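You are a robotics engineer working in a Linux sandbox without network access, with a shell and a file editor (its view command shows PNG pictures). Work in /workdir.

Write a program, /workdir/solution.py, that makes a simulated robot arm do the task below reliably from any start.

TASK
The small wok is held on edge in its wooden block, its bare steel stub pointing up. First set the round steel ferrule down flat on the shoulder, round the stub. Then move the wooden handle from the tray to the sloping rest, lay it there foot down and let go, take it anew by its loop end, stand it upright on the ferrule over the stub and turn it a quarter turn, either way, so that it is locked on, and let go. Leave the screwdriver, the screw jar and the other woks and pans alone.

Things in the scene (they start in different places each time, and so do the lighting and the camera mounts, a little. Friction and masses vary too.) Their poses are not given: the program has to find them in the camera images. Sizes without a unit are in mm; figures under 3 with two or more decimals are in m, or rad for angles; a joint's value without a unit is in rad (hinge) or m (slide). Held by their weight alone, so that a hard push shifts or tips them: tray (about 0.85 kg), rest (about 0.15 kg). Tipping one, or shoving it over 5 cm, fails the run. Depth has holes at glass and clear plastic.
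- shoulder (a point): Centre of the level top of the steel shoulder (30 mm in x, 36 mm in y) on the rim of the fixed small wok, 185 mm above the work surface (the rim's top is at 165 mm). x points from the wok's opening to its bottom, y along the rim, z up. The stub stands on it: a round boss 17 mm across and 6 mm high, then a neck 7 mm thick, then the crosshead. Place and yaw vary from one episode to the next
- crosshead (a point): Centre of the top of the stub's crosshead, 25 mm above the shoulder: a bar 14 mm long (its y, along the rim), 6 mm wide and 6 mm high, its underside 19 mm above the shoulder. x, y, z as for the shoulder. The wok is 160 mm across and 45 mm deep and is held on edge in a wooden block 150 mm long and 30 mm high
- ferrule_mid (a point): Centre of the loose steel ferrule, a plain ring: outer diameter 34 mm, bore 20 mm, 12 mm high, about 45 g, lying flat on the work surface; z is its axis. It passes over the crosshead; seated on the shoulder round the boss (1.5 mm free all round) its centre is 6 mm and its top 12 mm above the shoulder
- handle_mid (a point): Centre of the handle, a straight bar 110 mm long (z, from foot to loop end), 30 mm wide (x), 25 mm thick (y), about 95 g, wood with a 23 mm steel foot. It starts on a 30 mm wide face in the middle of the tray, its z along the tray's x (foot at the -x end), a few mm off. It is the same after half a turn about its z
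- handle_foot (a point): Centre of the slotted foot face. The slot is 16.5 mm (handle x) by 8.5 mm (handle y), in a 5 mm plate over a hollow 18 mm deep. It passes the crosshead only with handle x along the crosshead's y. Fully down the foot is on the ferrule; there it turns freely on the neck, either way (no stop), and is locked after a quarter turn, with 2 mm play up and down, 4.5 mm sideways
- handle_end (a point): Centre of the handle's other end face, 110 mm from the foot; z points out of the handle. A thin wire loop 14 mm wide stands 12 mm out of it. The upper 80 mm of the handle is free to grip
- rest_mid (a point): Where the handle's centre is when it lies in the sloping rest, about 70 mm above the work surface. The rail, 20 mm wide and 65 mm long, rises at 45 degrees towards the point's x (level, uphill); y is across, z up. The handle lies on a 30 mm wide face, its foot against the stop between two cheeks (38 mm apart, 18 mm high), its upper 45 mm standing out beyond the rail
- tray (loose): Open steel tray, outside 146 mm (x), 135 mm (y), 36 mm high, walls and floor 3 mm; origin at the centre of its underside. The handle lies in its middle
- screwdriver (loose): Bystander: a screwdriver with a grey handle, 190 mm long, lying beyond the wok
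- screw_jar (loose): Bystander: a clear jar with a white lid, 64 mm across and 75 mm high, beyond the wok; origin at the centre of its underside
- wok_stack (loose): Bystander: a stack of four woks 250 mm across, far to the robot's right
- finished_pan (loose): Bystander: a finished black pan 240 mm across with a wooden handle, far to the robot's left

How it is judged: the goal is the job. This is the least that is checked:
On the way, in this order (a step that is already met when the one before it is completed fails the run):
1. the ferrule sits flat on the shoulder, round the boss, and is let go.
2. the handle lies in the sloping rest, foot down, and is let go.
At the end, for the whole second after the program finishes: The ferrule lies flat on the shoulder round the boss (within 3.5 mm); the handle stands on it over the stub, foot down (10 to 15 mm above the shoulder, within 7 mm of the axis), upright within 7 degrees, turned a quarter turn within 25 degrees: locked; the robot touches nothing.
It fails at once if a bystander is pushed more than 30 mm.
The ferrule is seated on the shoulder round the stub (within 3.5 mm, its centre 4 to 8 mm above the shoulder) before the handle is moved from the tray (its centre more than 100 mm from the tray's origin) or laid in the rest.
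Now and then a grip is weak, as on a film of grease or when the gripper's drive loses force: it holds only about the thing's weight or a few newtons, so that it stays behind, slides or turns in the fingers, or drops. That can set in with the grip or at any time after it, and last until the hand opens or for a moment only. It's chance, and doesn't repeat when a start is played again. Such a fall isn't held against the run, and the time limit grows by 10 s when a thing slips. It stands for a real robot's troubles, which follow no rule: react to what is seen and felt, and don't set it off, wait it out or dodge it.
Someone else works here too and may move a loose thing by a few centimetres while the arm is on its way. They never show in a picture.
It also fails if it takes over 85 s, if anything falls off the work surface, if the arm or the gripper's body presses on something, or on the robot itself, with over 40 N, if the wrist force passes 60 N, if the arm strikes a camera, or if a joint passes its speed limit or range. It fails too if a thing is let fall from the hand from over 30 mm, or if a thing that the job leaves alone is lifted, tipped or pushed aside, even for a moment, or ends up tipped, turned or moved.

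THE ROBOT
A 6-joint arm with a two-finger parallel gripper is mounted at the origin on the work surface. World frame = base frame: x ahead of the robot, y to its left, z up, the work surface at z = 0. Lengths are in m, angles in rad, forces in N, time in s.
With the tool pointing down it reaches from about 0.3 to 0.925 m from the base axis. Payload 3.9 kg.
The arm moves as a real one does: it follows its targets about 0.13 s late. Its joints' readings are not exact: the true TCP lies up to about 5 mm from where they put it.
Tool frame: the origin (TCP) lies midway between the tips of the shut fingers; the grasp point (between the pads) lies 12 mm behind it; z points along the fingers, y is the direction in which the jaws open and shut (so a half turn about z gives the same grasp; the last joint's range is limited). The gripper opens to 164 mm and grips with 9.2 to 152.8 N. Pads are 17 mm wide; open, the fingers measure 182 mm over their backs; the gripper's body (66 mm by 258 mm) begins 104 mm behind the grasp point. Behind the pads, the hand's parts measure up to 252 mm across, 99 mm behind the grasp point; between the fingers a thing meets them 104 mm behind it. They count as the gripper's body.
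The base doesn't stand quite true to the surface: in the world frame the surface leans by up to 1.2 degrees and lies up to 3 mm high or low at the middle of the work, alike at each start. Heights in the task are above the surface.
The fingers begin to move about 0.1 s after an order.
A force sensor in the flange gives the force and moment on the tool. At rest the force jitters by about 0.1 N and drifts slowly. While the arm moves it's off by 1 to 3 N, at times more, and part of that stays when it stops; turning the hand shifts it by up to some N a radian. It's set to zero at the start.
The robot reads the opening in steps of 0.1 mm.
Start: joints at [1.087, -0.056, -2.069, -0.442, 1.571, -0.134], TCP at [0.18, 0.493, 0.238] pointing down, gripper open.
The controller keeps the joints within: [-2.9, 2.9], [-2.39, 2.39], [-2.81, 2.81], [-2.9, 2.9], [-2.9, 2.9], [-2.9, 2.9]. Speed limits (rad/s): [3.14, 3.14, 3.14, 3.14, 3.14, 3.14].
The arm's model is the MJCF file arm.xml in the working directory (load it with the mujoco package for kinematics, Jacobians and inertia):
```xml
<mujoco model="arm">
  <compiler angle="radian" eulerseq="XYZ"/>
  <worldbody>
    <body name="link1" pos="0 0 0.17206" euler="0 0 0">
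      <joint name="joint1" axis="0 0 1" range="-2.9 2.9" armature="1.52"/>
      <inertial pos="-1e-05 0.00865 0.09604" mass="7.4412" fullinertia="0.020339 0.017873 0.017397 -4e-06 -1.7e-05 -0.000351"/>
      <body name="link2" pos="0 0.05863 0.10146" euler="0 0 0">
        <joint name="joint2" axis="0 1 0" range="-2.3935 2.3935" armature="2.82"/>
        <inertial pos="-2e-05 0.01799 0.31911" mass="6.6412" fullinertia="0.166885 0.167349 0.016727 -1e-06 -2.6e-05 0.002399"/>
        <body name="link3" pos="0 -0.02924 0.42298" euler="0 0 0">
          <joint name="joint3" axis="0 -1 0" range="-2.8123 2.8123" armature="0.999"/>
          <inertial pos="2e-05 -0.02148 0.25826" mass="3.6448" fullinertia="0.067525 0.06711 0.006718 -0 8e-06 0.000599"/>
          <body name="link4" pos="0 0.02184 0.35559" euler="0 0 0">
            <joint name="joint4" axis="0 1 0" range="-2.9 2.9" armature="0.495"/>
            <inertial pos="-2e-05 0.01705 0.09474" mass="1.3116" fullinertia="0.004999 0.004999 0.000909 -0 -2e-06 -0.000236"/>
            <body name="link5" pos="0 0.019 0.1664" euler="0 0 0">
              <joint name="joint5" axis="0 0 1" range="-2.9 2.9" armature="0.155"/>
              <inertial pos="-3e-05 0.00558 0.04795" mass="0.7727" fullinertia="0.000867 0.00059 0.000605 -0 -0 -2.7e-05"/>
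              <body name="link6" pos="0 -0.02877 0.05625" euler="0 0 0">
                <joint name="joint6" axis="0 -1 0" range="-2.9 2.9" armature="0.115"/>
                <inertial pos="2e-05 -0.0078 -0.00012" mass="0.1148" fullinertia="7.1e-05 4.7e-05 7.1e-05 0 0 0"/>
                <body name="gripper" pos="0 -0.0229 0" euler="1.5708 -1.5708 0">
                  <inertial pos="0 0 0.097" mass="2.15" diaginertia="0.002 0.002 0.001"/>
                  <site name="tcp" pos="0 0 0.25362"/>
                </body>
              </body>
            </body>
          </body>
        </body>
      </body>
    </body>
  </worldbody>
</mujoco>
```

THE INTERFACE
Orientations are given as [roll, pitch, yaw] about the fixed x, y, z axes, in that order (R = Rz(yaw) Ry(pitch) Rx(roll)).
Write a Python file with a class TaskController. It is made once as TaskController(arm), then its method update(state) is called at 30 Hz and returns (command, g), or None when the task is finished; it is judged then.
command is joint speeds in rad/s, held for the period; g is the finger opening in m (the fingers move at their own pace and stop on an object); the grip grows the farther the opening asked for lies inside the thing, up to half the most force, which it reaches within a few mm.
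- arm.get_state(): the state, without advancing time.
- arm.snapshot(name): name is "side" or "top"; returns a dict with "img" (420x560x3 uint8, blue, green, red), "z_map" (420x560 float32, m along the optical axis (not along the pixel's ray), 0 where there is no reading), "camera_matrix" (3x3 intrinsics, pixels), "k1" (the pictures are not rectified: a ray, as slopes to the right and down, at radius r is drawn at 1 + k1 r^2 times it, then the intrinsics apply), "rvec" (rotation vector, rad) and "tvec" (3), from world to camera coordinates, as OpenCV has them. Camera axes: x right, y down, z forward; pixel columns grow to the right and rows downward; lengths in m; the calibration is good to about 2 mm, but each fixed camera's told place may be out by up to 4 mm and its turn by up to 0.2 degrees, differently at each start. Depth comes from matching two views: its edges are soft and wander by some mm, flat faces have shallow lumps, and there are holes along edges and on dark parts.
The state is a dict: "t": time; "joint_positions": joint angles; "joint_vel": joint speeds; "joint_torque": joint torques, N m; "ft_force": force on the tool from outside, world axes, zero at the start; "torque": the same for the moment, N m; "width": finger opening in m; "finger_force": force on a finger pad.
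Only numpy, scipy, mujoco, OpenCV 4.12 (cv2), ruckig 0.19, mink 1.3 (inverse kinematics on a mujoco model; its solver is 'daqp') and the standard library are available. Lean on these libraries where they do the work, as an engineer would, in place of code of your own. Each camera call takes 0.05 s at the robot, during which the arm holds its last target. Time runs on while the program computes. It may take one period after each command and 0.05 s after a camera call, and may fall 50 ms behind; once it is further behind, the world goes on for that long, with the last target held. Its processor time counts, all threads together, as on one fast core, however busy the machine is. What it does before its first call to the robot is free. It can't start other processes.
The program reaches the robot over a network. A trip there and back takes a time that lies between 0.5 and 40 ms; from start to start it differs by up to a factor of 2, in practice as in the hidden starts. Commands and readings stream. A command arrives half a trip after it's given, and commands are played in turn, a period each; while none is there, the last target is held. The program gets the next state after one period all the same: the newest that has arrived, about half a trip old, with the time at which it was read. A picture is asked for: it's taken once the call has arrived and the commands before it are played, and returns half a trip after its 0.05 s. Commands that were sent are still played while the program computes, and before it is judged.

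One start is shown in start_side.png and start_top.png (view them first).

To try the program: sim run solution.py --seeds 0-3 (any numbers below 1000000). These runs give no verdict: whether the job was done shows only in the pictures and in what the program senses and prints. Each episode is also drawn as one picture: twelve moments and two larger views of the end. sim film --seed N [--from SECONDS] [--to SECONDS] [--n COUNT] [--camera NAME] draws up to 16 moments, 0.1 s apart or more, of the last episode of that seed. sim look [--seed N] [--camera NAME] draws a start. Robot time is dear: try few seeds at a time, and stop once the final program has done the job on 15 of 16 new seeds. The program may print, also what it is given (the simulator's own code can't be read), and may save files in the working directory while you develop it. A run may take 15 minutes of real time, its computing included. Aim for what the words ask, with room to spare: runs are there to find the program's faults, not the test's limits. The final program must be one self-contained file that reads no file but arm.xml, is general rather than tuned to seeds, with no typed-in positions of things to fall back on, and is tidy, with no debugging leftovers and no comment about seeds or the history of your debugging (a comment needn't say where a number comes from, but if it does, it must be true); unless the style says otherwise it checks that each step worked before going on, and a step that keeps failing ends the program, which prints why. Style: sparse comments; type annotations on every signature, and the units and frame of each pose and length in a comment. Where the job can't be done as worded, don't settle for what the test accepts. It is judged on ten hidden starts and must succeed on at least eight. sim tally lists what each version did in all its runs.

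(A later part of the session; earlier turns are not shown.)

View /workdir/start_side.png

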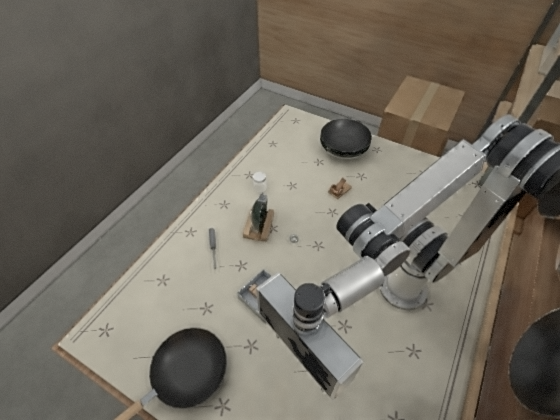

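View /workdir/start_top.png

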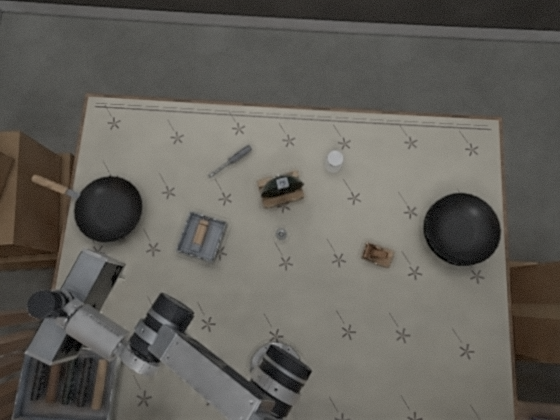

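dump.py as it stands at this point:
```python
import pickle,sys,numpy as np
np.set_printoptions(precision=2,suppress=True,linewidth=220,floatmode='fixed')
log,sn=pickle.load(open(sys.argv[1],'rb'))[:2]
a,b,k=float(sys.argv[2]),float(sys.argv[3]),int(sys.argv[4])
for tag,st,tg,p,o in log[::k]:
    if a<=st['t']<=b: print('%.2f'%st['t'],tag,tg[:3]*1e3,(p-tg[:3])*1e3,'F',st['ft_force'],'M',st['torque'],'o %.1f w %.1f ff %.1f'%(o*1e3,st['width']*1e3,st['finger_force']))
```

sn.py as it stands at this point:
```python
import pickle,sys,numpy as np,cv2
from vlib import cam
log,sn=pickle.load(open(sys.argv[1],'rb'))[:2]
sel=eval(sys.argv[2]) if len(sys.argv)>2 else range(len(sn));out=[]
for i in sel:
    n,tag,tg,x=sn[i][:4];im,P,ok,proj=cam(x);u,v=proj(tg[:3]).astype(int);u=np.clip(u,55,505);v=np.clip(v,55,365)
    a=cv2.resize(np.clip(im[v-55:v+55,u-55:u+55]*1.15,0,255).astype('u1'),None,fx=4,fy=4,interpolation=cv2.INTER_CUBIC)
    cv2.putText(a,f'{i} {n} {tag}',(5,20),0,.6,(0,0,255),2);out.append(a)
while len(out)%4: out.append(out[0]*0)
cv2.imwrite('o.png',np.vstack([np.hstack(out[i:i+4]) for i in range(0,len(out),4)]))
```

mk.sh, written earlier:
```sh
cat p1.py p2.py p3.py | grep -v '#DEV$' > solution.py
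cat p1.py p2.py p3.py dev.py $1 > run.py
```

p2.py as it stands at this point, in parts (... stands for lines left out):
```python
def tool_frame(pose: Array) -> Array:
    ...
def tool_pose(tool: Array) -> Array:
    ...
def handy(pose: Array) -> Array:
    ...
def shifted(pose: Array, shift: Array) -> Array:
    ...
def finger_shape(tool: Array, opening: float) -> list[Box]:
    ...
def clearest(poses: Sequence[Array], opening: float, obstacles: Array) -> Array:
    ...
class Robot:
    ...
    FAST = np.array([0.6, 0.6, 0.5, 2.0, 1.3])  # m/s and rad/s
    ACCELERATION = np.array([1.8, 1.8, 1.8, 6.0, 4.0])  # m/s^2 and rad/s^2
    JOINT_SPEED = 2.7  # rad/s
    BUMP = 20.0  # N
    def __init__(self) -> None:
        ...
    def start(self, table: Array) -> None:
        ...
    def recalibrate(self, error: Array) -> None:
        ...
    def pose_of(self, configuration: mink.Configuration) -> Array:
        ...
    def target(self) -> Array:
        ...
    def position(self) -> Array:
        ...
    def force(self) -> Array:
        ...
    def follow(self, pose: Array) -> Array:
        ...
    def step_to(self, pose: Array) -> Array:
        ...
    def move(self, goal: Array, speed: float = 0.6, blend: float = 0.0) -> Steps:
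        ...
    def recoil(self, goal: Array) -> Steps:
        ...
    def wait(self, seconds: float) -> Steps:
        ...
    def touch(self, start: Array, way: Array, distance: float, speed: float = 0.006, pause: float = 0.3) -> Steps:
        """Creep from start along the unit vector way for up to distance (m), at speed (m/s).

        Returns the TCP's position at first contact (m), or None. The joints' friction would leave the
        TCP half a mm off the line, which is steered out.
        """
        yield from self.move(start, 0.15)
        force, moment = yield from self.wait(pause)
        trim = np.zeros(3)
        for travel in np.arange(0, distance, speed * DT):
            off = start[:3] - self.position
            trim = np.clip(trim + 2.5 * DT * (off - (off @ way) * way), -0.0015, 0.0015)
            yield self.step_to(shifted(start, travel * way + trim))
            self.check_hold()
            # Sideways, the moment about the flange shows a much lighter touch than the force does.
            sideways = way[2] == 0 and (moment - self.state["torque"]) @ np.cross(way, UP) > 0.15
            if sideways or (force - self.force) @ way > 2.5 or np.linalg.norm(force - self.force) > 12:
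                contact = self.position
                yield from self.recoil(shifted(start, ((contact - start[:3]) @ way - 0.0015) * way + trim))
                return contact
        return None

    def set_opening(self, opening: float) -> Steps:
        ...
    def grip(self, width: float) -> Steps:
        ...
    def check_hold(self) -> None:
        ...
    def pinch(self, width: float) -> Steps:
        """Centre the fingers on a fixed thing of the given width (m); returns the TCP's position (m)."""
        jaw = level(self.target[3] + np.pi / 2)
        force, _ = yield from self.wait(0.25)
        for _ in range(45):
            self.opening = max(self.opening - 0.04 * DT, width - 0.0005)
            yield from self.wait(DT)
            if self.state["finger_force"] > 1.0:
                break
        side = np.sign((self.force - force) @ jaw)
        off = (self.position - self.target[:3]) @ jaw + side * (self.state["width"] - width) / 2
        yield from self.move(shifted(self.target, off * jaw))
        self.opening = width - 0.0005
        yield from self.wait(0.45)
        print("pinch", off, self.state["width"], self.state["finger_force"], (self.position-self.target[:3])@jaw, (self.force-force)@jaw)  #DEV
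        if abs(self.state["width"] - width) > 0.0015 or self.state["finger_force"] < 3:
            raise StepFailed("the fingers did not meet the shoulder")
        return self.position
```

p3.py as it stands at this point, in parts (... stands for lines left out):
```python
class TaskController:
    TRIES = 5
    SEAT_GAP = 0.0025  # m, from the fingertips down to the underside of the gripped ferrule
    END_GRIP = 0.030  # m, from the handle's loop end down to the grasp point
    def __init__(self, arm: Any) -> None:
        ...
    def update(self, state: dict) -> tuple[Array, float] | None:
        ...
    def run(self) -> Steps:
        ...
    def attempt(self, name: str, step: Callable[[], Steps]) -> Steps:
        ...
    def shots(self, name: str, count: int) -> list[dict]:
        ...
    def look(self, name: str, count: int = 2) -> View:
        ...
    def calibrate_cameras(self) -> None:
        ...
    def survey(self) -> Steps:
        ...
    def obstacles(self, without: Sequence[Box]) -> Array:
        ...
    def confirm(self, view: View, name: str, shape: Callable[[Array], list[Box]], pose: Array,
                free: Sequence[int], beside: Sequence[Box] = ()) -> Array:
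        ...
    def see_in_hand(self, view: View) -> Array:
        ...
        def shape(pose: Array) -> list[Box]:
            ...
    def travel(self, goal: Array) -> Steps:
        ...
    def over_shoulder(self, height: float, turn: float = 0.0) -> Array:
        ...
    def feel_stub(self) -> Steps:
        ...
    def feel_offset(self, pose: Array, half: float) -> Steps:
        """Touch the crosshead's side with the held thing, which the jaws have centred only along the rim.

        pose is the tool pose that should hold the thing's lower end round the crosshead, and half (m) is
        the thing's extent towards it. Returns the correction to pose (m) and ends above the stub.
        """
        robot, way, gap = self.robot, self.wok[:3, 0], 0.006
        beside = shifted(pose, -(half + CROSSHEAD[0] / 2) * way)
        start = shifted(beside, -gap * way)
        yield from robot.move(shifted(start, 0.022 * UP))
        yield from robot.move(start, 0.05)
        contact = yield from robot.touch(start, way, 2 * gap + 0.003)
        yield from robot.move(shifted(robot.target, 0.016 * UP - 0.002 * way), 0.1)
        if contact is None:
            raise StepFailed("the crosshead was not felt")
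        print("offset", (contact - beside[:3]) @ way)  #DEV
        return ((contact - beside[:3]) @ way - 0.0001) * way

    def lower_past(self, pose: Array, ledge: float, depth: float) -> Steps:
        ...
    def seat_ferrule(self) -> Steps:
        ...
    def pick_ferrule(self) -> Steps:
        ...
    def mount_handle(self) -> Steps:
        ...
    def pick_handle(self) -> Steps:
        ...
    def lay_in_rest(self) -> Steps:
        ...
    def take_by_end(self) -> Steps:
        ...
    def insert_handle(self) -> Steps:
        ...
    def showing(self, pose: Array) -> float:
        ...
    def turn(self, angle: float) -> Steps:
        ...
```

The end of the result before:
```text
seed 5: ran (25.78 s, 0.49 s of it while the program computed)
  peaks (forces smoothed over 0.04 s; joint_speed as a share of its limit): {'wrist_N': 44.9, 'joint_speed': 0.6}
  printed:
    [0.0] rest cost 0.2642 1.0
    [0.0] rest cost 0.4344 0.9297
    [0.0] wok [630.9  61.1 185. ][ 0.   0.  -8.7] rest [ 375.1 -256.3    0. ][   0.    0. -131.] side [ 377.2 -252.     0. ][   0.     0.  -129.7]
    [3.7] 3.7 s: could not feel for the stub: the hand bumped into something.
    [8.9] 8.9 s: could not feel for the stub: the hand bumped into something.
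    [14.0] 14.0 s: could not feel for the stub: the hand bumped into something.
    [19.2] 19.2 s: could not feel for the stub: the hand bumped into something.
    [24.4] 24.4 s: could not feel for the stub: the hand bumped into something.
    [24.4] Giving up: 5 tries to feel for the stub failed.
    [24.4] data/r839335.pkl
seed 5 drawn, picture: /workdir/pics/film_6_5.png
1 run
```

```bash
cd /workdir; python dump.py data/r839335.pkl 2.9 3.8 1|cut -c1-170; sim film --seed 5 --from 3.2 --to 3.8 --n 4 --camera side
```

```text
2.91 feel_stub/pinch/wait [630.86  61.09 177.00] [0.57 0.00 0.93] F [-0.56 -0.49  0.24] M [-0.03  0.04  0.00] o 56.0 w 56.0 ff 0.0
2.94 feel_stub/pinch/wait [630.86  61.09 177.00] [ 0.60 -0.01  0.92] F [-0.64 -0.27  0.20] M [-0.03  0.04  0.01] o 54.7 w 56.0 ff 0.0
2.98 feel_stub/pinch/wait [630.86  61.09 177.00] [ 0.60 -0.01  0.90] F [-0.34 -0.48  0.18] M [-0.05  0.04  0.00] o 53.3 w 56.0 ff 0.0
3.01 feel_stub/pinch/wait [630.86  61.09 177.00] [ 0.59 -0.01  0.86] F [-0.54 -0.27  0.14] M [-0.04  0.04  0.01] o 52.0 w 56.0 ff 0.0
3.04 feel_stub/pinch/wait [630.86  61.09 177.00] [ 0.59 -0.01  0.85] F [-0.44 -0.32  0.11] M [-0.04  0.04  0.01] o 50.7 w 56.0 ff 0.0
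3.08 feel_stub/pinch/wait [630.86  61.09 177.00] [ 0.56 -0.02  0.81] F [-0.60 -0.20  0.12] M [-0.03  0.04  0.00] o 49.3 w 55.4 ff 0.0
3.11 feel_stub/pinch/wait [630.86  61.09 177.00] [ 0.56 -0.02  0.79] F [-0.67 -0.41  0.20] M [-0.03  0.04 -0.00] o 48.0 w 54.3 ff 0.0
3.14 feel_stub/pinch/wait [630.86  61.09 177.00] [ 0.54 -0.02  0.77] F [-0.56 -0.48  0.32] M [-0.03  0.05  0.01] o 46.7 w 53.2 ff 0.0
3.17 feel_stub/pinch/wait [630.86  61.09 177.00] [ 0.54 -0.01  0.75] F [-0.50 -0.46  0.28] M [-0.04  0.05  0.00] o 45.3 w 51.9 ff 0.0
3.21 feel_stub/pinch/wait [630.86  61.09 177.00] [ 0.53 -0.03  0.73] F [-0.60 -0.51  0.17] M [-0.04  0.04  0.02] o 44.0 w 50.6 ff 0.0
3.24 feel_stub/pinch/wait [630.86  61.09 177.00] [ 0.53 -0.02  0.72] F [-0.55 -0.44  0.25] M [-0.04  0.04  0.01] o 42.7 w 49.3 ff 0.0
3.27 feel_stub/pinch/wait [630.86  61.09 177.00] [ 0.51 -0.01  0.69] F [-0.62 -0.34  0.24] M [-0.03  0.05  0.01] o 41.3 w 48.0 ff 0.0
3.31 feel_stub/pinch/wait [630.86  61.09 177.00] [ 0.51 -0.01  0.69] F [-0.64 -0.46  0.21] M [-0.05  0.05  0.01] o 40.0 w 46.7 ff 0.0
3.34 feel_stub/pinch/wait [630.86  61.09 177.00] [ 0.51 -0.02  0.69] F [-0.69 -0.57  0.07] M [-0.05  0.05  0.01] o 38.7 w 45.3 ff 0.0
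3.38 feel_stub/pinch/wait [630.86  61.09 177.00] [ 0.50 -0.01  0.66] F [-0.62 -0.46  0.21] M [-0.05  0.06  0.01] o 37.3 w 44.0 ff 0.0
3.41 feel_stub/pinch/wait [630.86  61.09 177.00] [ 0.50 -0.02  0.66] F [-0.87 -0.53  0.22] M [-0.05  0.04  0.01] o 36.0 w 42.6 ff 0.0
3.44 feel_stub/pinch/wait [630.86  61.09 177.00] [ 0.50 -0.01  0.65] F [-0.68 -0.54  0.23] M [-0.04  0.04  0.00] o 34.7 w 41.3 ff 0.0
3.48 feel_stub/pinch/wait [630.86  61.09 177.00] [ 0.49 -0.01  0.65] F [-0.63 -0.54  0.07] M [-0.05  0.04  0.01] o 33.3 w 40.0 ff 0.0
3.51 feel_stub/pinch/wait [630.86  61.09 177.00] [ 0.49 -0.01  0.64] F [-0.62 -0.48  0.13] M [-0.03  0.04  0.01] o 32.0 w 38.7 ff 0.0
3.54 feel_stub/pinch/move [630.72  61.11 177.00] [ 0.59 -0.03  0.63] F [-6.74 -0.12  3.21] M [0.12 2.09 0.05] o 32.0 w 37.4 ff 4.0
3.58 pinch/move/recoil [628.09  61.20 180.27] [ 2.80 -0.03 -2.86] F [-32.87   0.05  30.40] M [0.32 9.47 0.17] o 32.0 w 36.2 ff 16.2
3.61 move/recoil/wait [628.09  61.20 180.27] [ 2.25  0.05 -2.91] F [-40.78   0.68  36.00] M [ 0.46 11.69  0.19] o 32.0 w 35.0 ff 20.2
3.64 move/recoil/wait [628.09  61.20 180.27] [ 1.48  0.15 -2.78] F [-24.83   0.99  15.23] M [0.45 6.87 0.11] o 32.0 w 33.7 ff 12.0
3.67 move/recoil/wait [628.09  61.20 180.27] [ 0.95  0.19 -2.61] F [-3.95  1.00 -4.06] M [0.23 0.82 0.02] o 32.0 w 32.9 ff 1.5
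3.71 survey/set_opening/wait [628.09  61.20 180.27] [ 0.74  0.20 -2.19] F [-3.18  0.17 -2.67] M [0.09 0.78 0.02] o 50.0 w 32.5 ff 1.4
3.74 survey/set_opening/wait [628.09  61.20 180.27] [ 0.63  0.20 -1.70] F [-2.76 -0.29 -2.03] M [0.06 0.64 0.02] o 50.0 w 32.3 ff 1.2
3.77 survey/set_opening/wait [628.09  61.20 180.27] [ 0.59  0.20 -1.27] F [-2.34 -0.44 -1.78] M [0.02 0.52 0.02] o 50.0 w 32.2 ff 1.0
picture: /workdir/pics/part_0_5.png
```

```bash
cd /workdir; python - <<'E'
s=open('p2.py').read()
i=s.index('        force, _ = yield from self.wait(0.25)');j=s.index('        print("pinch"')
s=s[:i]+'''        self.opening = width + 0.019
        force, _ = yield from self.wait(0.3)
        while self.state["finger_force"] < 0.5 and self.state["width"] > width - 0.001 and self.opening > width - 0.004:
            self.opening -= 0.014 * DT
            yield from self.wait(DT)
        side = np.sign((self.force - force) @ jaw)
        off = (self.position - self.target[:3]) @ jaw + side * max(self.state["width"] - width, 0) / 2
        self.opening = self.state["width"] + 0.002
        yield from self.recoil(shifted(self.target, off * jaw))
        yield from self.wait(0.1)
        self.opening = width - 0.0005
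        yield from self.wait(0.55)
'''+s[j:]
s=s.replace('''            sideways = way[2] == 0 and (moment - self.state["torque"]) @ np.cross(way, UP) > 0.15
            if sideways or (force - self.force) @ way > 2.5 or np.linalg.norm(force - self.force) > 12:
                contact = self.position
                yield from self.recoil(shifted(start, ((contact - start[:3]) @ way - 0.0015) * way + trim))
                return contact
        return None
''','''            if self.side_load(moment, way) > 0.15 or (force - self.force) @ way > 2.5 or np.linalg.norm(force - self.force) > 12:
                contact = self.position
                back = 0.0 if way[2] == 0 else 0.0015
                yield from self.recoil(shifted(start, ((contact - start[:3]) @ way - back) * way + trim))
                return (yield from self.ease_off(moment, way)) if way[2] == 0 else contact
        return None

    def side_load(self, moment: Array, way: Array) -> float:
        """Moment (N m), beyond the given one, of a touch along a level way; it shows long before the force."""
        return float((moment - self.state["torque"]) @ np.cross(way, UP))

    def ease_off(self, moment: Array, way: Array) -> Steps:
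        """Back away until a touch ends, as it may have shifted the held thing; returns the TCP's position (m)."""
        for _ in range(30):
            if self.side_load(moment, way) < 0.15:
                break
            yield self.step_to(shifted(self.target, -0.003 * DT * way))
        return self.position
''').replace('''            # Sideways, the moment about the flange shows a much lighter touch than the force does.
''','')
open('p2.py','w').write(s)
s=open('p3.py').read()
s=s.replace("2 * gap + 0.003)","2 * gap + 0.003, 0.005)")
open('p3.py','w').write(s)
E
sh mk.sh; sim run run.py --seeds 5
```

```text
seed 5: ran (57.18 s, 0.8 s of it while the program computed)
  peaks (forces smoothed over 0.04 s; joint_speed as a share of its limit): {'wrist_N': 15.55, 'joint_speed': 0.86}
  printed:
    [0.0] rest cost 0.2642 1.0
    [0.0] rest cost 0.4344 0.9297
    [0.0] wok [630.9  61.1 185. ][ 0.   0.  -8.7] rest [ 375.1 -256.3    0. ][   0.    0. -131.] side [ 377.2 -252.     0. ][   0.     0.  -129.7]
    [4.5] pinch 0.0033 0.0299 15.0532 -0.0 10.1782
    [9.2] pinch -0.0 0.0359 14.973 -0.0 0.6378
    [9.8] ferrule score 1.8701053
    [11.7] ferrule score 1.4591798
    [11.7] ferrule [ 0.4357 -0.0017  0.    ] [-0.0057 -0.0054  0.    ] [ 0.4357 -0.0017  0.     -0.1518  0.    ]
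    [14.8] table [0.     0.0001 0.001 ]
    [15.4] grip 0.0325 76.3997
    [19.9] offset -0.001
    [23.5] lower (0, 0) [ 0.2636 -0.092  -1.7367]
    [24.3] rest cost 0.2642 1.0
    [24.3] handle cost 0.3434 [0.6490900599930229, 0.7591458063872721, 0.4435794119234541, 0.5636073932847832]
    [24.3] pick [391.  298.6  14.5][94.7  5.5 66.6] [ 0.386   0.3008  0.014  -0.4167  0.7854]
    [26.0] confirm handle [-5.   0.  -2.4][0.  0.7 0. ] cost 0.61 vis 0.85
    [27.6] grip 0.0294 76.3857
    [30.0] confirm rest [1.  0.5 0. ][0.  0.  1.7] cost 0.48 vis 0.95
    [30.0] in hand [ 3.8 -4.9  0.6][-7.6  0.   0. ] cost 1.32 vis 0.63
    [33.4] rest contact [ 0.1477 -0.071   2.4147]
    [36.1] confirm handle [-0.9 -1.2  4.6][ 0.6  0.  -0. ] cost 0.62 vis 1.00
    [37.2] grip 0.0296 75.6191
    [39.4] in hand [ 1.1 -4.  -0.6][ 4.4  0.  -0. ] cost 1.31 vis 0.89
    [42.2] offset -0.0035
    [44.3] lower (0, 0) [ 0.1452 -0.0345 12.9848]
    [46.2] lower (-1, 0) [-1.1133  0.348  12.971 ]
    [48.1] lower (1, 0) [ 1.2875 -0.3296 13.0145]
    [52.1] lower (0, -1) [ 0.0181 -1.2235  0.6588]
    [54.3] pull [ 0.5569 -1.2721  1.3246]
    [55.6] Done: the handle is locked on.
    [55.6] data/r146127.pkl
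seed 5 drawn, picture: /workdir/pics/film_7_5.png
1 run
```

View /workdir/pics/film_7_5.png

```bash
cd /workdir; python sn.py data/r146127.pkl "range(2,7)"; cat > tl.py <<'E'
import pickle,sys,numpy as np
log=pickle.load(open(sys.argv[1],'rb'))[0]
last=None
for i,(tag,st,tg,p,o) in enumerate(log):
    k='/'.join(tag.split('/')[:2])
    if k!=last: print('%.1f:%s'%(st['t'],k),end='  ');last=k
E
python tl.py data/r146127.pkl;echo; python dump.py data/r146127.pkl 3.3 4.6 2|cut -c1-170;python dump.py data/r146127.pkl 41.0 42.0 1|cut -c1-170;python dump.py data/r146127.pkl 49.5 54.6 3|cut -c1-170
```

View /workdir/o.png

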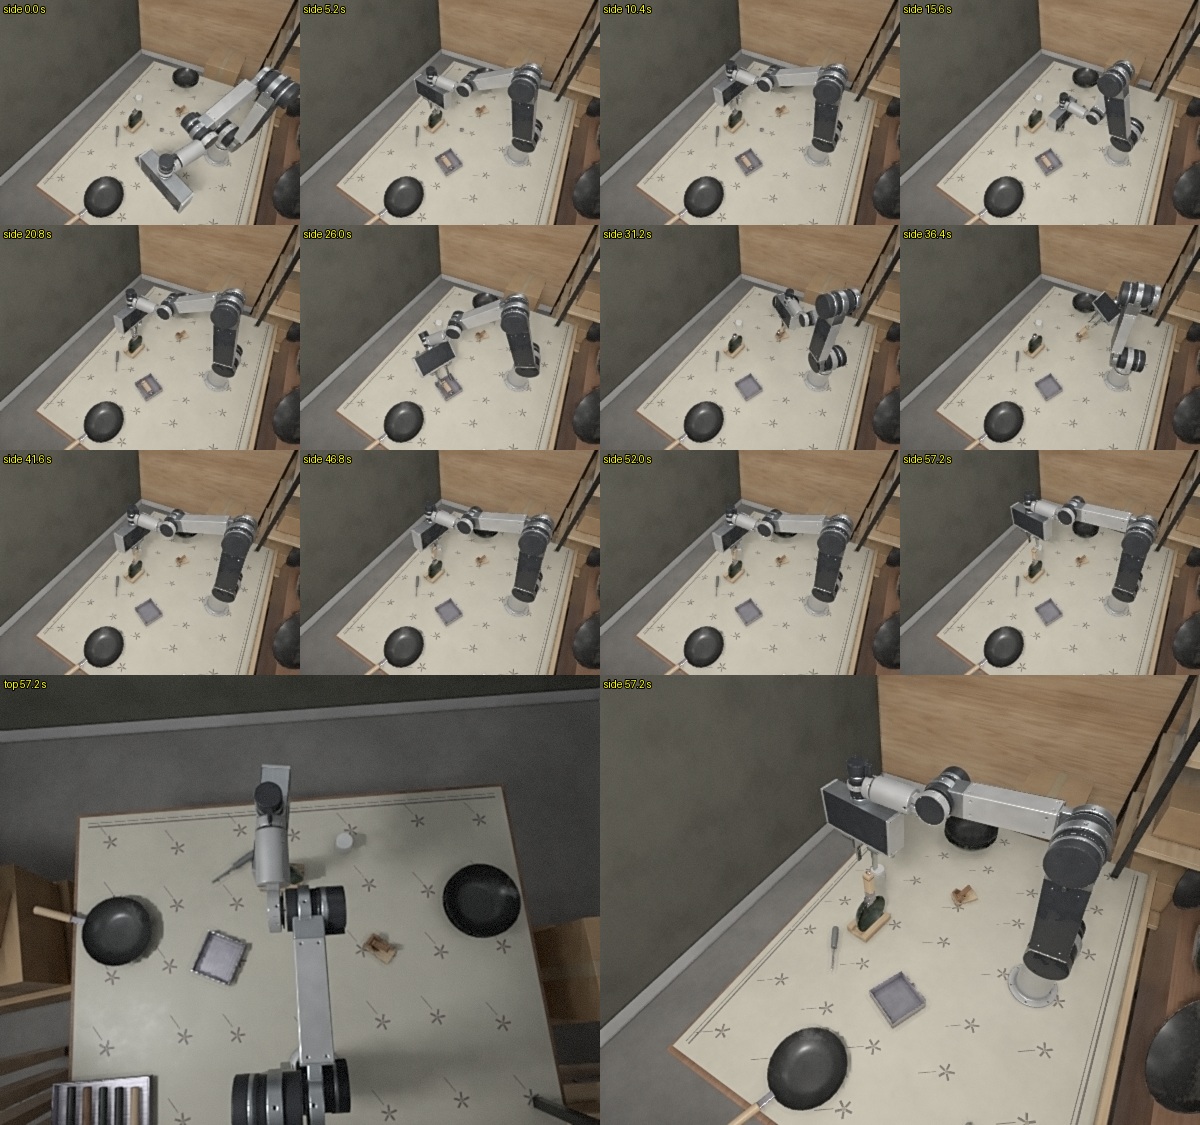

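```text
0.0:feel_stub/travel  1.8:feel_stub/move  2.5:feel_stub/pinch  3.8:pinch/recoil  3.9:feel_stub/pinch  4.5:feel_stub/set_opening  5.0:feel_stub/move  6.7:feel_stub/pinch  8.5:pinch/recoil  8.6:feel_stub/pinch  9.2:feel_stub/set_opening  9.6:feel_stub/move  9.8:pick_ferrule/travel  11.5:seat_ferrule/pick_ferrule  12.3:pick_ferrule/touch  12.9:seat_ferrule/pick_ferrule  14.6:pick_ferrule/touch  14.7:touch/recoil  14.8:seat_ferrule/pick_ferrule  14.9:grip/set_opening  15.3:pick_ferrule/grip  15.4:seat_ferrule/travel  16.8:seat_ferrule/feel_offset  17.6:feel_offset/touch  17.9:seat_ferrule/feel_offset  19.0:feel_offset/touch  19.0:touch/recoil  19.1:feel_offset/touch  19.6:seat_ferrule/feel_offset  19.9:seat_ferrule/move  20.9:lower_past/touch  21.3:seat_ferrule/lower_past  23.4:lower_past/touch  23.4:touch/recoil  23.5:seat_ferrule/move  23.7:seat_ferrule/set_opening  24.0:seat_ferrule/move  24.3:pick_handle/travel  25.8:mount_handle/pick_handle  27.1:grip/set_opening  27.5:pick_handle/grip  27.6:lay_in_rest/travel  29.7:mount_handle/lay_in_rest  30.7:lay_in_rest/touch  31.2:mount_handle/lay_in_rest  33.2:lay_in_rest/touch  33.3:touch/recoil  33.4:lay_in_rest/set_opening  33.7:mount_handle/take_by_end  36.8:grip/set_opening  37.1:take_by_end/grip  37.2:mount_handle/insert_handle  37.5:insert_handle/travel  39.1:mount_handle/insert_handle  39.4:insert_handle/feel_offset  40.5:feel_offset/touch  40.8:insert_handle/feel_offset  41.4:feel_offset/touch  41.4:touch/recoil  41.5:feel_offset/touch  41.9:insert_handle/feel_offset  42.2:mount_handle/insert_handle  42.5:lower_past/touch  43.0:insert_handle/lower_past  44.1:lower_past/touch  44.2:touch/recoil  44.3:insert_handle/lower_past  44.5:lower_past/touch  44.9:insert_handle/lower_past  46.0:lower_past/touch  46.1:touch/recoil  46.2:insert_handle/lower_past  46.4:lower_past/touch  46.8:insert_handle/lower_past  48.0:lower_past/touch  48.0:touch/recoil  48.1:insert_handle/lower_past  48.3:lower_past/touch  48.7:insert_handle/lower_past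  51.9:lower_past/touch  52.0:touch/recoil  52.1:mount_handle/insert_handle  53.5:insert_handle/touch  53.9:mount_handle/insert_handle  54.1:insert_handle/touch  54.2:touch/recoil  54.3:mount_handle/insert_handle  54.4:insert_handle/set_opening  54.8:mount_handle/insert_handle  55.6:  
3.35 feel_stub/pinch/wait [630.86  61.09 177.00] [ 0.49 -0.01  0.64] F [-0.51 -0.69  0.10] M [-0.06  0.04  0.02] o 41.1 w 43.4 ff 0.0
3.42 feel_stub/pinch/wait [630.86  61.09 177.00] [ 0.48 -0.02  0.63] F [-0.65 -0.64  0.17] M [-0.05  0.03  0.01] o 40.1 w 42.5 ff 0.0
3.48 feel_stub/pinch/wait [630.86  61.09 177.00] [ 0.49 -0.01  0.63] F [-0.58 -0.65  0.20] M [-0.05  0.04  0.01] o 39.2 w 41.5 ff 0.0
3.55 feel_stub/pinch/wait [630.86  61.09 177.00] [ 0.48 -0.01  0.62] F [-0.45 -0.83 -0.04] M [-0.06  0.03  0.02] o 38.3 w 40.5 ff 0.0
3.62 feel_stub/pinch/wait [630.86  61.09 177.00] [ 0.48 -0.02  0.63] F [-0.54 -0.59  0.22] M [-0.07  0.02  0.02] o 37.3 w 39.7 ff 0.0
3.68 feel_stub/pinch/wait [630.86  61.09 177.00] [ 0.48 -0.01  0.63] F [-0.59 -0.69  0.14] M [-0.05  0.04  0.01] o 36.4 w 38.7 ff 0.0
3.75 feel_stub/pinch/wait [630.86  61.09 177.00] [ 0.49 -0.01  0.63] F [-0.45 -0.55  0.22] M [-0.05  0.03  0.02] o 35.5 w 37.8 ff 0.0
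3.82 pinch/recoil/wait [627.63  61.58 177.00] [ 3.52 -0.46  0.51] F [-15.55  -0.49  14.89] M [0.10 4.52 0.10] o 39.4 w 37.0 ff 7.9
3.88 pinch/recoil/wait [627.63  61.58 177.00] [ 2.38 -0.40 -0.01] F [-0.46 -0.29 -0.05] M [-0.01  0.05 -0.00] o 39.4 w 36.0 ff 0.0
3.95 feel_stub/pinch/wait [627.63  61.58 177.00] [ 1.20 -0.39 -0.30] F [-1.08 -0.47 -0.03] M [-0.04  0.08  0.01] o 39.4 w 38.4 ff 0.0
4.02 feel_stub/pinch/wait [627.63  61.58 177.00] [ 0.73 -0.38 -0.19] F [-0.33 -0.58  0.19] M [-0.05  0.04  0.02] o 29.5 w 39.1 ff 0.0
4.08 feel_stub/pinch/wait [627.63  61.58 177.00] [ 0.59 -0.38  0.02] F [-0.27 -0.61  0.21] M [-0.05  0.03  0.01] o 29.5 w 39.3 ff 0.0
4.15 feel_stub/pinch/wait [627.63  61.58 177.00] [ 0.55 -0.38  0.21] F [-0.46 -0.80  0.19] M [-0.05  0.04  0.02] o 29.5 w 37.7 ff 0.0
4.22 feel_stub/pinch/wait [627.63  61.58 177.00] [ 0.53 -0.37  0.33] F [-0.36 -0.76  0.26] M [-0.06  0.03  0.02] o 29.5 w 31.9 ff 0.0
4.28 feel_stub/pinch/wait [627.63  61.58 177.00] [ 0.12 -0.30  0.27] F [-15.35  -0.55  10.26] M [-0.02  4.27  0.10] o 29.5 w 30.2 ff 7.4
4.35 feel_stub/pinch/wait [627.63  61.58 177.00] [-0.02 -0.28  0.29] F [-11.00  -0.85   6.48] M [-0.07  3.08  0.07] o 29.5 w 29.9 ff 13.9
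4.42 feel_stub/pinch/wait [627.63  61.58 177.00] [-0.03 -0.28  0.28] F [-10.83  -0.82   6.59] M [-0.09  3.03  0.08] o 29.5 w 29.9 ff 15.0
4.48 feel_stub/pinch/wait [627.63  61.58 177.00] [-0.02 -0.28  0.30] F [-10.94  -0.88   6.44] M [-0.09  3.03  0.09] o 29.5 w 29.9 ff 15.1
4.55 feel_stub/set_opening/wait [630.83  61.09 177.00] [-0.02 -0.28  0.30] F [-10.78  -0.91   6.53] M [-0.10  3.04  0.08] o 62.0 w 29.9 ff 15.1
41.00 insert_handle/feel_offset/touch [610.47  64.16 272.52] [-0.41  0.18  0.73] F [ 4.48 -1.93 -0.87] M [-0.13 -0.26 -0.13] o 21.0 w 29.6 ff 75.6
41.03 insert_handle/feel_offset/touch [610.64  64.13 272.51] [-0.56  0.20  0.53] F [ 4.42 -2.06 -0.72] M [-0.12 -0.27 -0.13] o 21.0 w 29.6 ff 75.6
41.07 insert_handle/feel_offset/touch [610.80  64.10 272.51] [-0.70  0.23  0.31] F [ 4.51 -1.94 -0.62] M [-0.13 -0.28 -0.14] o 21.0 w 29.6 ff 75.6
41.10 insert_handle/feel_offset/touch [610.96  64.07 272.54] [-0.85  0.27  0.05] F [ 4.45 -1.72 -0.69] M [-0.12 -0.28 -0.14] o 21.0 w 29.6 ff 75.6
41.13 insert_handle/feel_offset/touch [611.13  64.04 272.58] [-1.00  0.30 -0.22] F [ 4.54 -1.71 -0.53] M [-0.11 -0.27 -0.14] o 21.0 w 29.6 ff 75.6
41.17 insert_handle/feel_offset/touch [611.29  64.00 272.64] [-1.08  0.33 -0.41] F [ 4.69 -1.74 -1.20] M [-0.12 -0.26 -0.14] o 21.0 w 29.6 ff 75.6
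41.20 insert_handle/feel_offset/touch [611.45  63.97 272.69] [-1.05  0.36 -0.44] F [ 4.52 -1.78 -0.93] M [-0.12 -0.26 -0.14] o 21.0 w 29.6 ff 75.6
41.23 insert_handle/feel_offset/touch [611.62  63.93 272.73] [-0.95  0.39 -0.35] F [ 4.58 -1.87 -0.98] M [-0.12 -0.28 -0.15] o 21.0 w 29.6 ff 75.6
41.27 insert_handle/feel_offset/touch [611.78  63.89 272.76] [-0.83  0.43 -0.19] F [ 4.67 -1.75 -1.21] M [-0.11 -0.28 -0.14] o 21.0 w 29.6 ff 75.6
41.30 insert_handle/feel_offset/touch [611.94  63.85 272.77] [-0.70  0.47 -0.03] F [ 4.62 -1.87 -1.11] M [-0.12 -0.28 -0.14] o 21.0 w 29.6 ff 75.6
41.33 insert_handle/feel_offset/touch [612.10  63.80 272.77] [-0.58  0.52  0.16] F [ 4.28 -1.79 -0.84] M [-0.12 -0.23 -0.14] o 21.0 w 29.6 ff 75.6
41.37 feel_offset/touch/recoil [611.71  63.86 272.77] [0.07 0.46 0.31] F [ 3.53 -1.89 -0.81] M [-0.09 -0.01 -0.13] o 21.0 w 29.6 ff 75.6
41.40 touch/recoil/wait [611.71  63.86 272.77] [0.33 0.45 0.43] F [ 4.39 -1.72 -0.50] M [-0.14 -0.20 -0.13] o 21.0 w 29.6 ff 75.6
41.43 touch/recoil/wait [611.71  63.86 272.77] [0.45 0.46 0.52] F [ 3.30 -1.58 -0.39] M [-0.08  0.14 -0.12] o 21.0 w 29.6 ff 75.6
41.47 touch/recoil/wait [611.71  63.86 272.77] [0.44 0.45 0.53] F [ 3.46 -1.61 -0.47] M [-0.07  0.09 -0.12] o 21.0 w 29.6 ff 75.6
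41.50 feel_offset/touch/ease_off [611.61  63.88 272.77] [0.52 0.44 0.53] F [ 3.40 -1.56 -0.67] M [-0.08  0.04 -0.13] o 21.0 w 29.6 ff 75.6
41.53 feel_offset/touch/ease_off [611.51  63.89 272.77] [0.61 0.43 0.53] F [ 3.59 -1.69 -0.50] M [-0.08  0.01 -0.13] o 21.0 w 29.6 ff 75.6
41.57 feel_offset/touch/ease_off [611.41  63.91 272.77] [0.70 0.42 0.53] F [ 3.62 -1.77 -0.55] M [-0.08 -0.02 -0.12] o 21.0 w 29.6 ff 75.6
41.60 feel_offset/touch/ease_off [611.31  63.92 272.77] [0.79 0.38 0.51] F [ 3.67 -1.57 -0.65] M [-0.04 -0.03 -0.12] o 21.0 w 29.6 ff 75.6
41.63 feel_offset/touch/ease_off [611.21  63.94 272.77] [0.88 0.34 0.51] F [ 3.81 -1.30 -0.60] M [-0.04 -0.05 -0.13] o 21.0 w 29.6 ff 75.6
41.67 feel_offset/touch/ease_off [611.12  63.95 272.77] [0.97 0.29 0.50] F [ 3.73 -1.56 -0.59] M [-0.03 -0.05 -0.13] o 21.0 w 29.6 ff 75.6
41.70 feel_offset/touch/ease_off [611.02  63.97 272.77] [1.07 0.24 0.50] F [ 3.44 -1.65 -0.52] M [-0.04 -0.05 -0.12] o 21.0 w 29.6 ff 75.6
41.73 feel_offset/touch/ease_off [610.92  63.98 272.77] [1.17 0.18 0.50] F [ 3.57 -1.51 -0.40] M [-0.03 -0.04 -0.13] o 21.0 w 29.6 ff 75.6
41.77 feel_offset/touch/ease_off [610.82  64.00 272.77] [1.26 0.14 0.52] F [ 3.80 -1.56 -0.88] M [-0.06 -0.07 -0.13] o 21.0 w 29.6 ff 75.6
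41.80 feel_offset/touch/ease_off [610.72  64.01 272.77] [1.34 0.10 0.61] F [ 3.96 -1.86 -1.15] M [-0.10 -0.07 -0.12] o 21.0 w 29.6 ff 75.6
41.83 feel_offset/touch/ease_off [610.62  64.03 272.77] [1.43 0.05 0.73] F [ 3.71 -1.78 -1.20] M [-0.10 -0.07 -0.14] o 21.0 w 29.6 ff 75.6
41.87 insert_handle/feel_offset/move [610.60  64.03 272.90] [1.40 0.03 0.73] F [ 3.98 -1.65 -1.05] M [-0.10 -0.14 -0.12] o 21.0 w 29.6 ff 75.6
41.90 insert_handle/feel_offset/move [610.49  64.05 273.84] [ 1.42 -0.01 -0.13] F [ 4.36 -1.66 -1.10] M [-0.12 -0.27 -0.12] o 21.0 w 29.6 ff 75.6
41.93 insert_handle/feel_offset/move [610.21  64.09 276.14] [ 1.58 -0.07 -2.39] F [ 4.25 -1.82 -1.11] M [-0.12 -0.25 -0.12] o 21.0 w 29.6 ff 75.6
41.97 insert_handle/feel_offset/move [609.81  64.15 279.30] [ 1.82 -0.12 -5.42] F [ 4.83 -1.63 -1.16] M [-0.13 -0.34 -0.13] o 21.0 w 29.6 ff 75.6
42.00 insert_handle/feel_offset/move [609.40  64.21 282.63] [ 1.75 -0.19 -8.62] F [ 4.85 -2.07 -1.47] M [-0.13 -0.32 -0.13] o 21.0 w 29.6 ff 75.6
49.57 insert_handle/lower_past/touch [626.70  60.49 278.90] [ 0.37 -0.14  1.81] F [ 4.29 -1.99 -1.25] M [-0.14 -0.25 -0.12] o 21.0 w 29.6 ff 75.6
49.67 insert_handle/lower_past/touch [626.69  60.52 278.30] [ 0.40 -0.18  1.70] F [ 4.25 -1.77 -1.23] M [-0.14 -0.26 -0.11] o 21.0 w 29.6 ff 75.6
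49.77 insert_handle/lower_past/touch [626.67  60.55 277.70] [ 0.41 -0.21  1.63] F [ 4.16 -2.01 -0.75] M [-0.12 -0.26 -0.12] o 21.0 w 29.6 ff 75.6
49.87 insert_handle/lower_past/touch [626.66  60.58 277.10] [ 0.41 -0.24  1.59] F [ 4.01 -1.98 -0.81] M [-0.13 -0.24 -0.12] o 21.0 w 29.6 ff 75.6
49.97 insert_handle/lower_past/touch [626.65  60.61 276.50] [ 0.43 -0.27  1.59] F [ 4.24 -1.84 -0.45] M [-0.13 -0.23 -0.11] o 21.0 w 29.6 ff 75.6
50.07 insert_handle/lower_past/touch [626.64  60.64 275.90] [ 0.43 -0.30  1.57] F [ 4.40 -2.00 -0.63] M [-0.14 -0.26 -0.12] o 21.0 w 29.6 ff 75.6
50.17 insert_handle/lower_past/touch [626.63  60.67 275.30] [ 0.43 -0.33  1.57] F [ 4.10 -1.84 -0.70] M [-0.14 -0.26 -0.12] o 21.0 w 29.6 ff 75.6
50.27 insert_handle/lower_past/touch [626.63  60.70 274.70] [ 0.42 -0.37  1.57] F [ 4.33 -2.09 -1.09] M [-0.14 -0.26 -0.12] o 21.0 w 29.6 ff 75.6
50.37 insert_handle/lower_past/touch [626.62  60.73 274.10] [ 0.44 -0.40  1.57] F [ 4.25 -1.90 -0.82] M [-0.13 -0.26 -0.12] o 21.0 w 29.6 ff 75.6
50.47 insert_handle/lower_past/touch [626.62  60.76 273.50] [ 0.43 -0.36  1.57] F [ 4.28 -2.08 -0.96] M [-0.12 -0.26 -0.13] o 21.0 w 29.6 ff 75.6
50.57 insert_handle/lower_past/touch [626.62  60.75 272.90] [ 0.41 -0.21  1.57] F [ 4.55 -1.79 -1.15] M [-0.13 -0.26 -0.12] o 21.0 w 29.6 ff 75.6
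50.67 insert_handle/lower_past/touch [626.62  60.71 272.30] [ 0.40 -0.09  1.57] F [ 4.26 -1.62 -1.23] M [-0.11 -0.27 -0.14] o 21.0 w 29.6 ff 75.6
50.77 insert_handle/lower_past/touch [626.63  60.66 271.70] [ 0.40 -0.01  1.57] F [ 4.44 -1.76 -1.22] M [-0.14 -0.27 -0.13] o 21.0 w 29.6 ff 75.6
50.87 insert_handle/lower_past/touch [626.63  60.61 271.10] [0.38 0.05 1.56] F [ 4.43 -2.01 -1.35] M [-0.15 -0.26 -0.12] o 21.0 w 29.6 ff 75.6
50.97 insert_handle/lower_past/touch [626.63  60.56 270.50] [0.39 0.08 1.58] F [ 4.15 -1.86 -1.31] M [-0.14 -0.26 -0.13] o 21.0 w 29.6 ff 75.6
51.07 insert_handle/lower_past/touch [626.64  60.51 269.90] [0.38 0.14 1.56] F [ 4.19 -1.81 -1.39] M [-0.15 -0.28 -0.13] o 21.0 w 29.6 ff 75.6
51.17 insert_handle/lower_past/touch [626.64  60.47 269.30] [0.38 0.18 1.57] F [ 4.49 -1.95 -1.00] M [-0.13 -0.27 -0.13] o 21.0 w 29.6 ff 75.6
51.27 insert_handle/lower_past/touch [626.65  60.42 268.70] [0.38 0.23 1.57] F [ 4.27 -1.91 -1.14] M [-0.14 -0.27 -0.12] o 21.0 w 29.6 ff 75.6
51.37 insert_handle/lower_past/touch [626.65  60.37 268.10] [0.37 0.27 1.57] F [ 4.22 -2.00 -1.33] M [-0.14 -0.26 -0.13] o 21.0 w 29.6 ff 75.6
51.47 insert_handle/lower_past/touch [626.65  60.33 267.50] [0.37 0.31 1.56] F [ 4.13 -1.67 -1.24] M [-0.13 -0.26 -0.12] o 21.0 w 29.6 ff 75.6
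51.57 insert_handle/lower_past/touch [626.66  60.28 266.90] [0.37 0.35 1.56] F [ 4.30 -1.72 -1.19] M [-0.12 -0.27 -0.13] o 21.0 w 29.6 ff 75.6
51.67 insert_handle/lower_past/touch [626.66  60.24 266.30] [0.35 0.40 1.57] F [ 4.52 -1.64 -0.65] M [-0.11 -0.27 -0.13] o 21.0 w 29.6 ff 75.6
51.77 insert_handle/lower_past/touch [626.67  60.19 265.70] [0.35 0.44 1.56] F [ 4.50 -1.39 -1.04] M [-0.12 -0.26 -0.14] o 21.0 w 29.6 ff 75.6
51.87 insert_handle/lower_past/touch [626.67  60.16 265.10] [0.36 0.35 1.56] F [ 4.31 -1.41 -0.68] M [-0.10 -0.26 -0.14] o 21.0 w 29.6 ff 75.6
51.97 touch/recoil/wait [626.66  60.16 268.05] [ 0.66  0.21 -1.52] F [ 3.83 -1.47  2.24] M [-0.10 -0.03 -0.12] o 21.0 w 29.6 ff 75.6
52.07 mount_handle/insert_handle/move [626.66  60.16 267.92] [ 0.31  0.11 -1.35] F [ 4.21 -1.83  0.86] M [-0.14 -0.30 -0.11] o 21.0 w 29.6 ff 75.6
52.17 mount_handle/insert_handle/move [626.66  60.16 267.25] [-0.09  0.04 -0.52] F [ 4.77 -1.89 -0.98] M [-0.16 -0.39 -0.12] o 21.0 w 29.6 ff 75.6
52.27 mount_handle/insert_handle/turn [626.66  60.16 267.25] [-0.08 -0.00 -0.46] F [ 4.48 -1.80 -1.08] M [-0.14 -0.35 -0.12] o 21.0 w 29.6 ff 75.6
52.37 mount_handle/insert_handle/turn [626.66  60.16 267.25] [-0.01 -0.01 -0.23] F [ 4.70 -1.78 -1.04] M [-0.14 -0.28 -0.13] o 21.0 w 29.6 ff 75.6
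52.47 mount_handle/insert_handle/turn [626.66  60.15 267.25] [0.09 0.00 0.05] F [ 4.68 -1.38 -1.37] M [-0.13 -0.29 -0.15] o 21.0 w 29.6 ff 75.6
52.57 mount_handle/insert_handle/turn [626.66  60.13 267.25] [0.10 0.01 0.09] F [ 4.08 -2.21 -1.54] M [-0.10 -0.25 -0.11] o 21.0 w 29.6 ff 75.6
52.67 mount_handle/insert_handle/turn [626.67  60.11 267.25] [0.10 0.01 0.10] F [ 4.31 -1.29 -1.40] M [-0.11 -0.29 -0.11] o 21.0 w 29.6 ff 75.6
52.77 mount_handle/insert_handle/turn [626.67  60.09 267.25] [0.09 0.00 0.12] F [ 2.88 -1.27 -1.02] M [-0.25 -0.30 -0.07] o 21.0 w 29.6 ff 75.6
52.87 mount_handle/insert_handle/turn [626.69  60.08 267.25] [ 0.11 -0.34  0.12] F [ 4.55 -2.31 -1.14] M [-0.84 -0.55 -0.08] o 21.0 w 29.6 ff 75.5
52.97 mount_handle/insert_handle/turn [626.70  60.06 267.25] [ 0.20 -0.67  0.25] F [ 3.95 -2.98 -2.39] M [-1.05 -0.71 -0.04] o 21.0 w 29.6 ff 75.5
53.07 mount_handle/insert_handle/turn [626.72  60.05 267.25] [ 0.24 -0.84  0.31] F [ 3.87 -3.57 -0.74] M [-1.10 -0.84 -0.03] o 21.0 w 29.6 ff 75.5
53.17 mount_handle/insert_handle/turn [626.73  60.04 267.25] [ 0.26 -0.83  0.37] F [ 3.04 -2.35 -2.60] M [-0.81 -0.87 -0.02] o 21.0 w 29.6 ff 75.5
53.27 mount_handle/insert_handle/turn [626.74  60.04 267.25] [ 0.24 -0.76  0.36] F [ 1.39 -1.10 -1.10] M [-0.35 -0.46  0.01] o 21.0 w 29.6 ff 75.6
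53.37 mount_handle/insert_handle/turn [626.75  60.03 267.25] [ 0.27 -0.69  0.40] F [ 2.68 -3.45 -1.31] M [-0.99 -1.04 -0.02] o 21.0 w 29.6 ff 75.5
53.47 mount_handle/insert_handle/turn [626.76  60.03 267.25] [ 0.38 -0.90  0.51] F [ 3.52 -3.98 -2.70] M [-1.22 -1.47 -0.01] o 21.0 w 29.6 ff 75.5
53.57 insert_handle/touch/wait [626.76  60.03 267.25] [ 0.44 -1.07  0.55] F [ 4.60 -3.89 -3.71] M [-1.31 -1.82 -0.02] o 21.0 w 29.6 ff 75.5
53.67 insert_handle/touch/wait [626.76  60.03 267.25] [ 0.46 -1.12  0.57] F [ 4.91 -4.17 -4.16] M [-1.32 -1.95 -0.04] o 21.0 w 29.6 ff 75.5
53.77 insert_handle/touch/wait [626.76  60.03 267.25] [ 0.47 -1.14  0.56] F [ 5.31 -4.05 -4.27] M [-1.34 -1.99 -0.03] o 21.0 w 29.6 ff 75.5
53.87 mount_handle/insert_handle/touch [626.72  60.13 267.25] [ 0.51 -1.23  0.57] F [ 5.33 -4.06 -4.25] M [-1.35 -2.00 -0.04] o 21.0 w 29.6 ff 75.5
53.97 mount_handle/insert_handle/touch [626.60  60.41 267.65] [ 0.63 -1.52  0.16] F [ 5.38 -3.94 -4.15] M [-1.34 -2.00 -0.03] o 21.0 w 29.6 ff 75.5
54.07 mount_handle/insert_handle/touch [626.48  60.70 268.05] [ 0.76 -1.81 -0.21] F [ 5.02 -3.93 -5.70] M [-1.30 -1.86 -0.03] o 21.0 w 29.6 ff 75.5
54.17 touch/recoil/wait [626.44  60.79 266.38] [ 0.76 -1.90  1.53] F [ 6.59 -4.05 -7.71] M [-1.30 -2.41 -0.04] o 21.0 w 29.6 ff 75.5
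54.27 mount_handle/insert_handle/move [626.49  60.68 266.51] [ 0.78 -1.78  1.40] F [ 4.39 -3.67 -6.90] M [-1.22 -1.63 -0.03] o 21.0 w 29.6 ff 75.5
54.37 mount_handle/insert_handle/move [626.76  60.03 267.25] [ 0.56 -1.13  0.61] F [ 2.51 -3.54 -5.45] M [-1.17 -1.08 -0.01] o 21.0 w 29.6 ff 75.5
54.47 insert_handle/set_opening/wait [626.76  60.03 267.25] [ 0.56 -1.14  0.63] F [ 2.72 -3.60 -5.47] M [-1.17 -1.10 -0.02] o 60.0 w 29.6 ff 75.5
54.57 insert_handle/set_opening/wait [626.76  60.03 267.25] [ 0.56 -0.12  0.65] F [-0.19 -0.09 -0.54] M [0.01 0.02 0.01] o 60.0 w 34.7 ff 0.0
```

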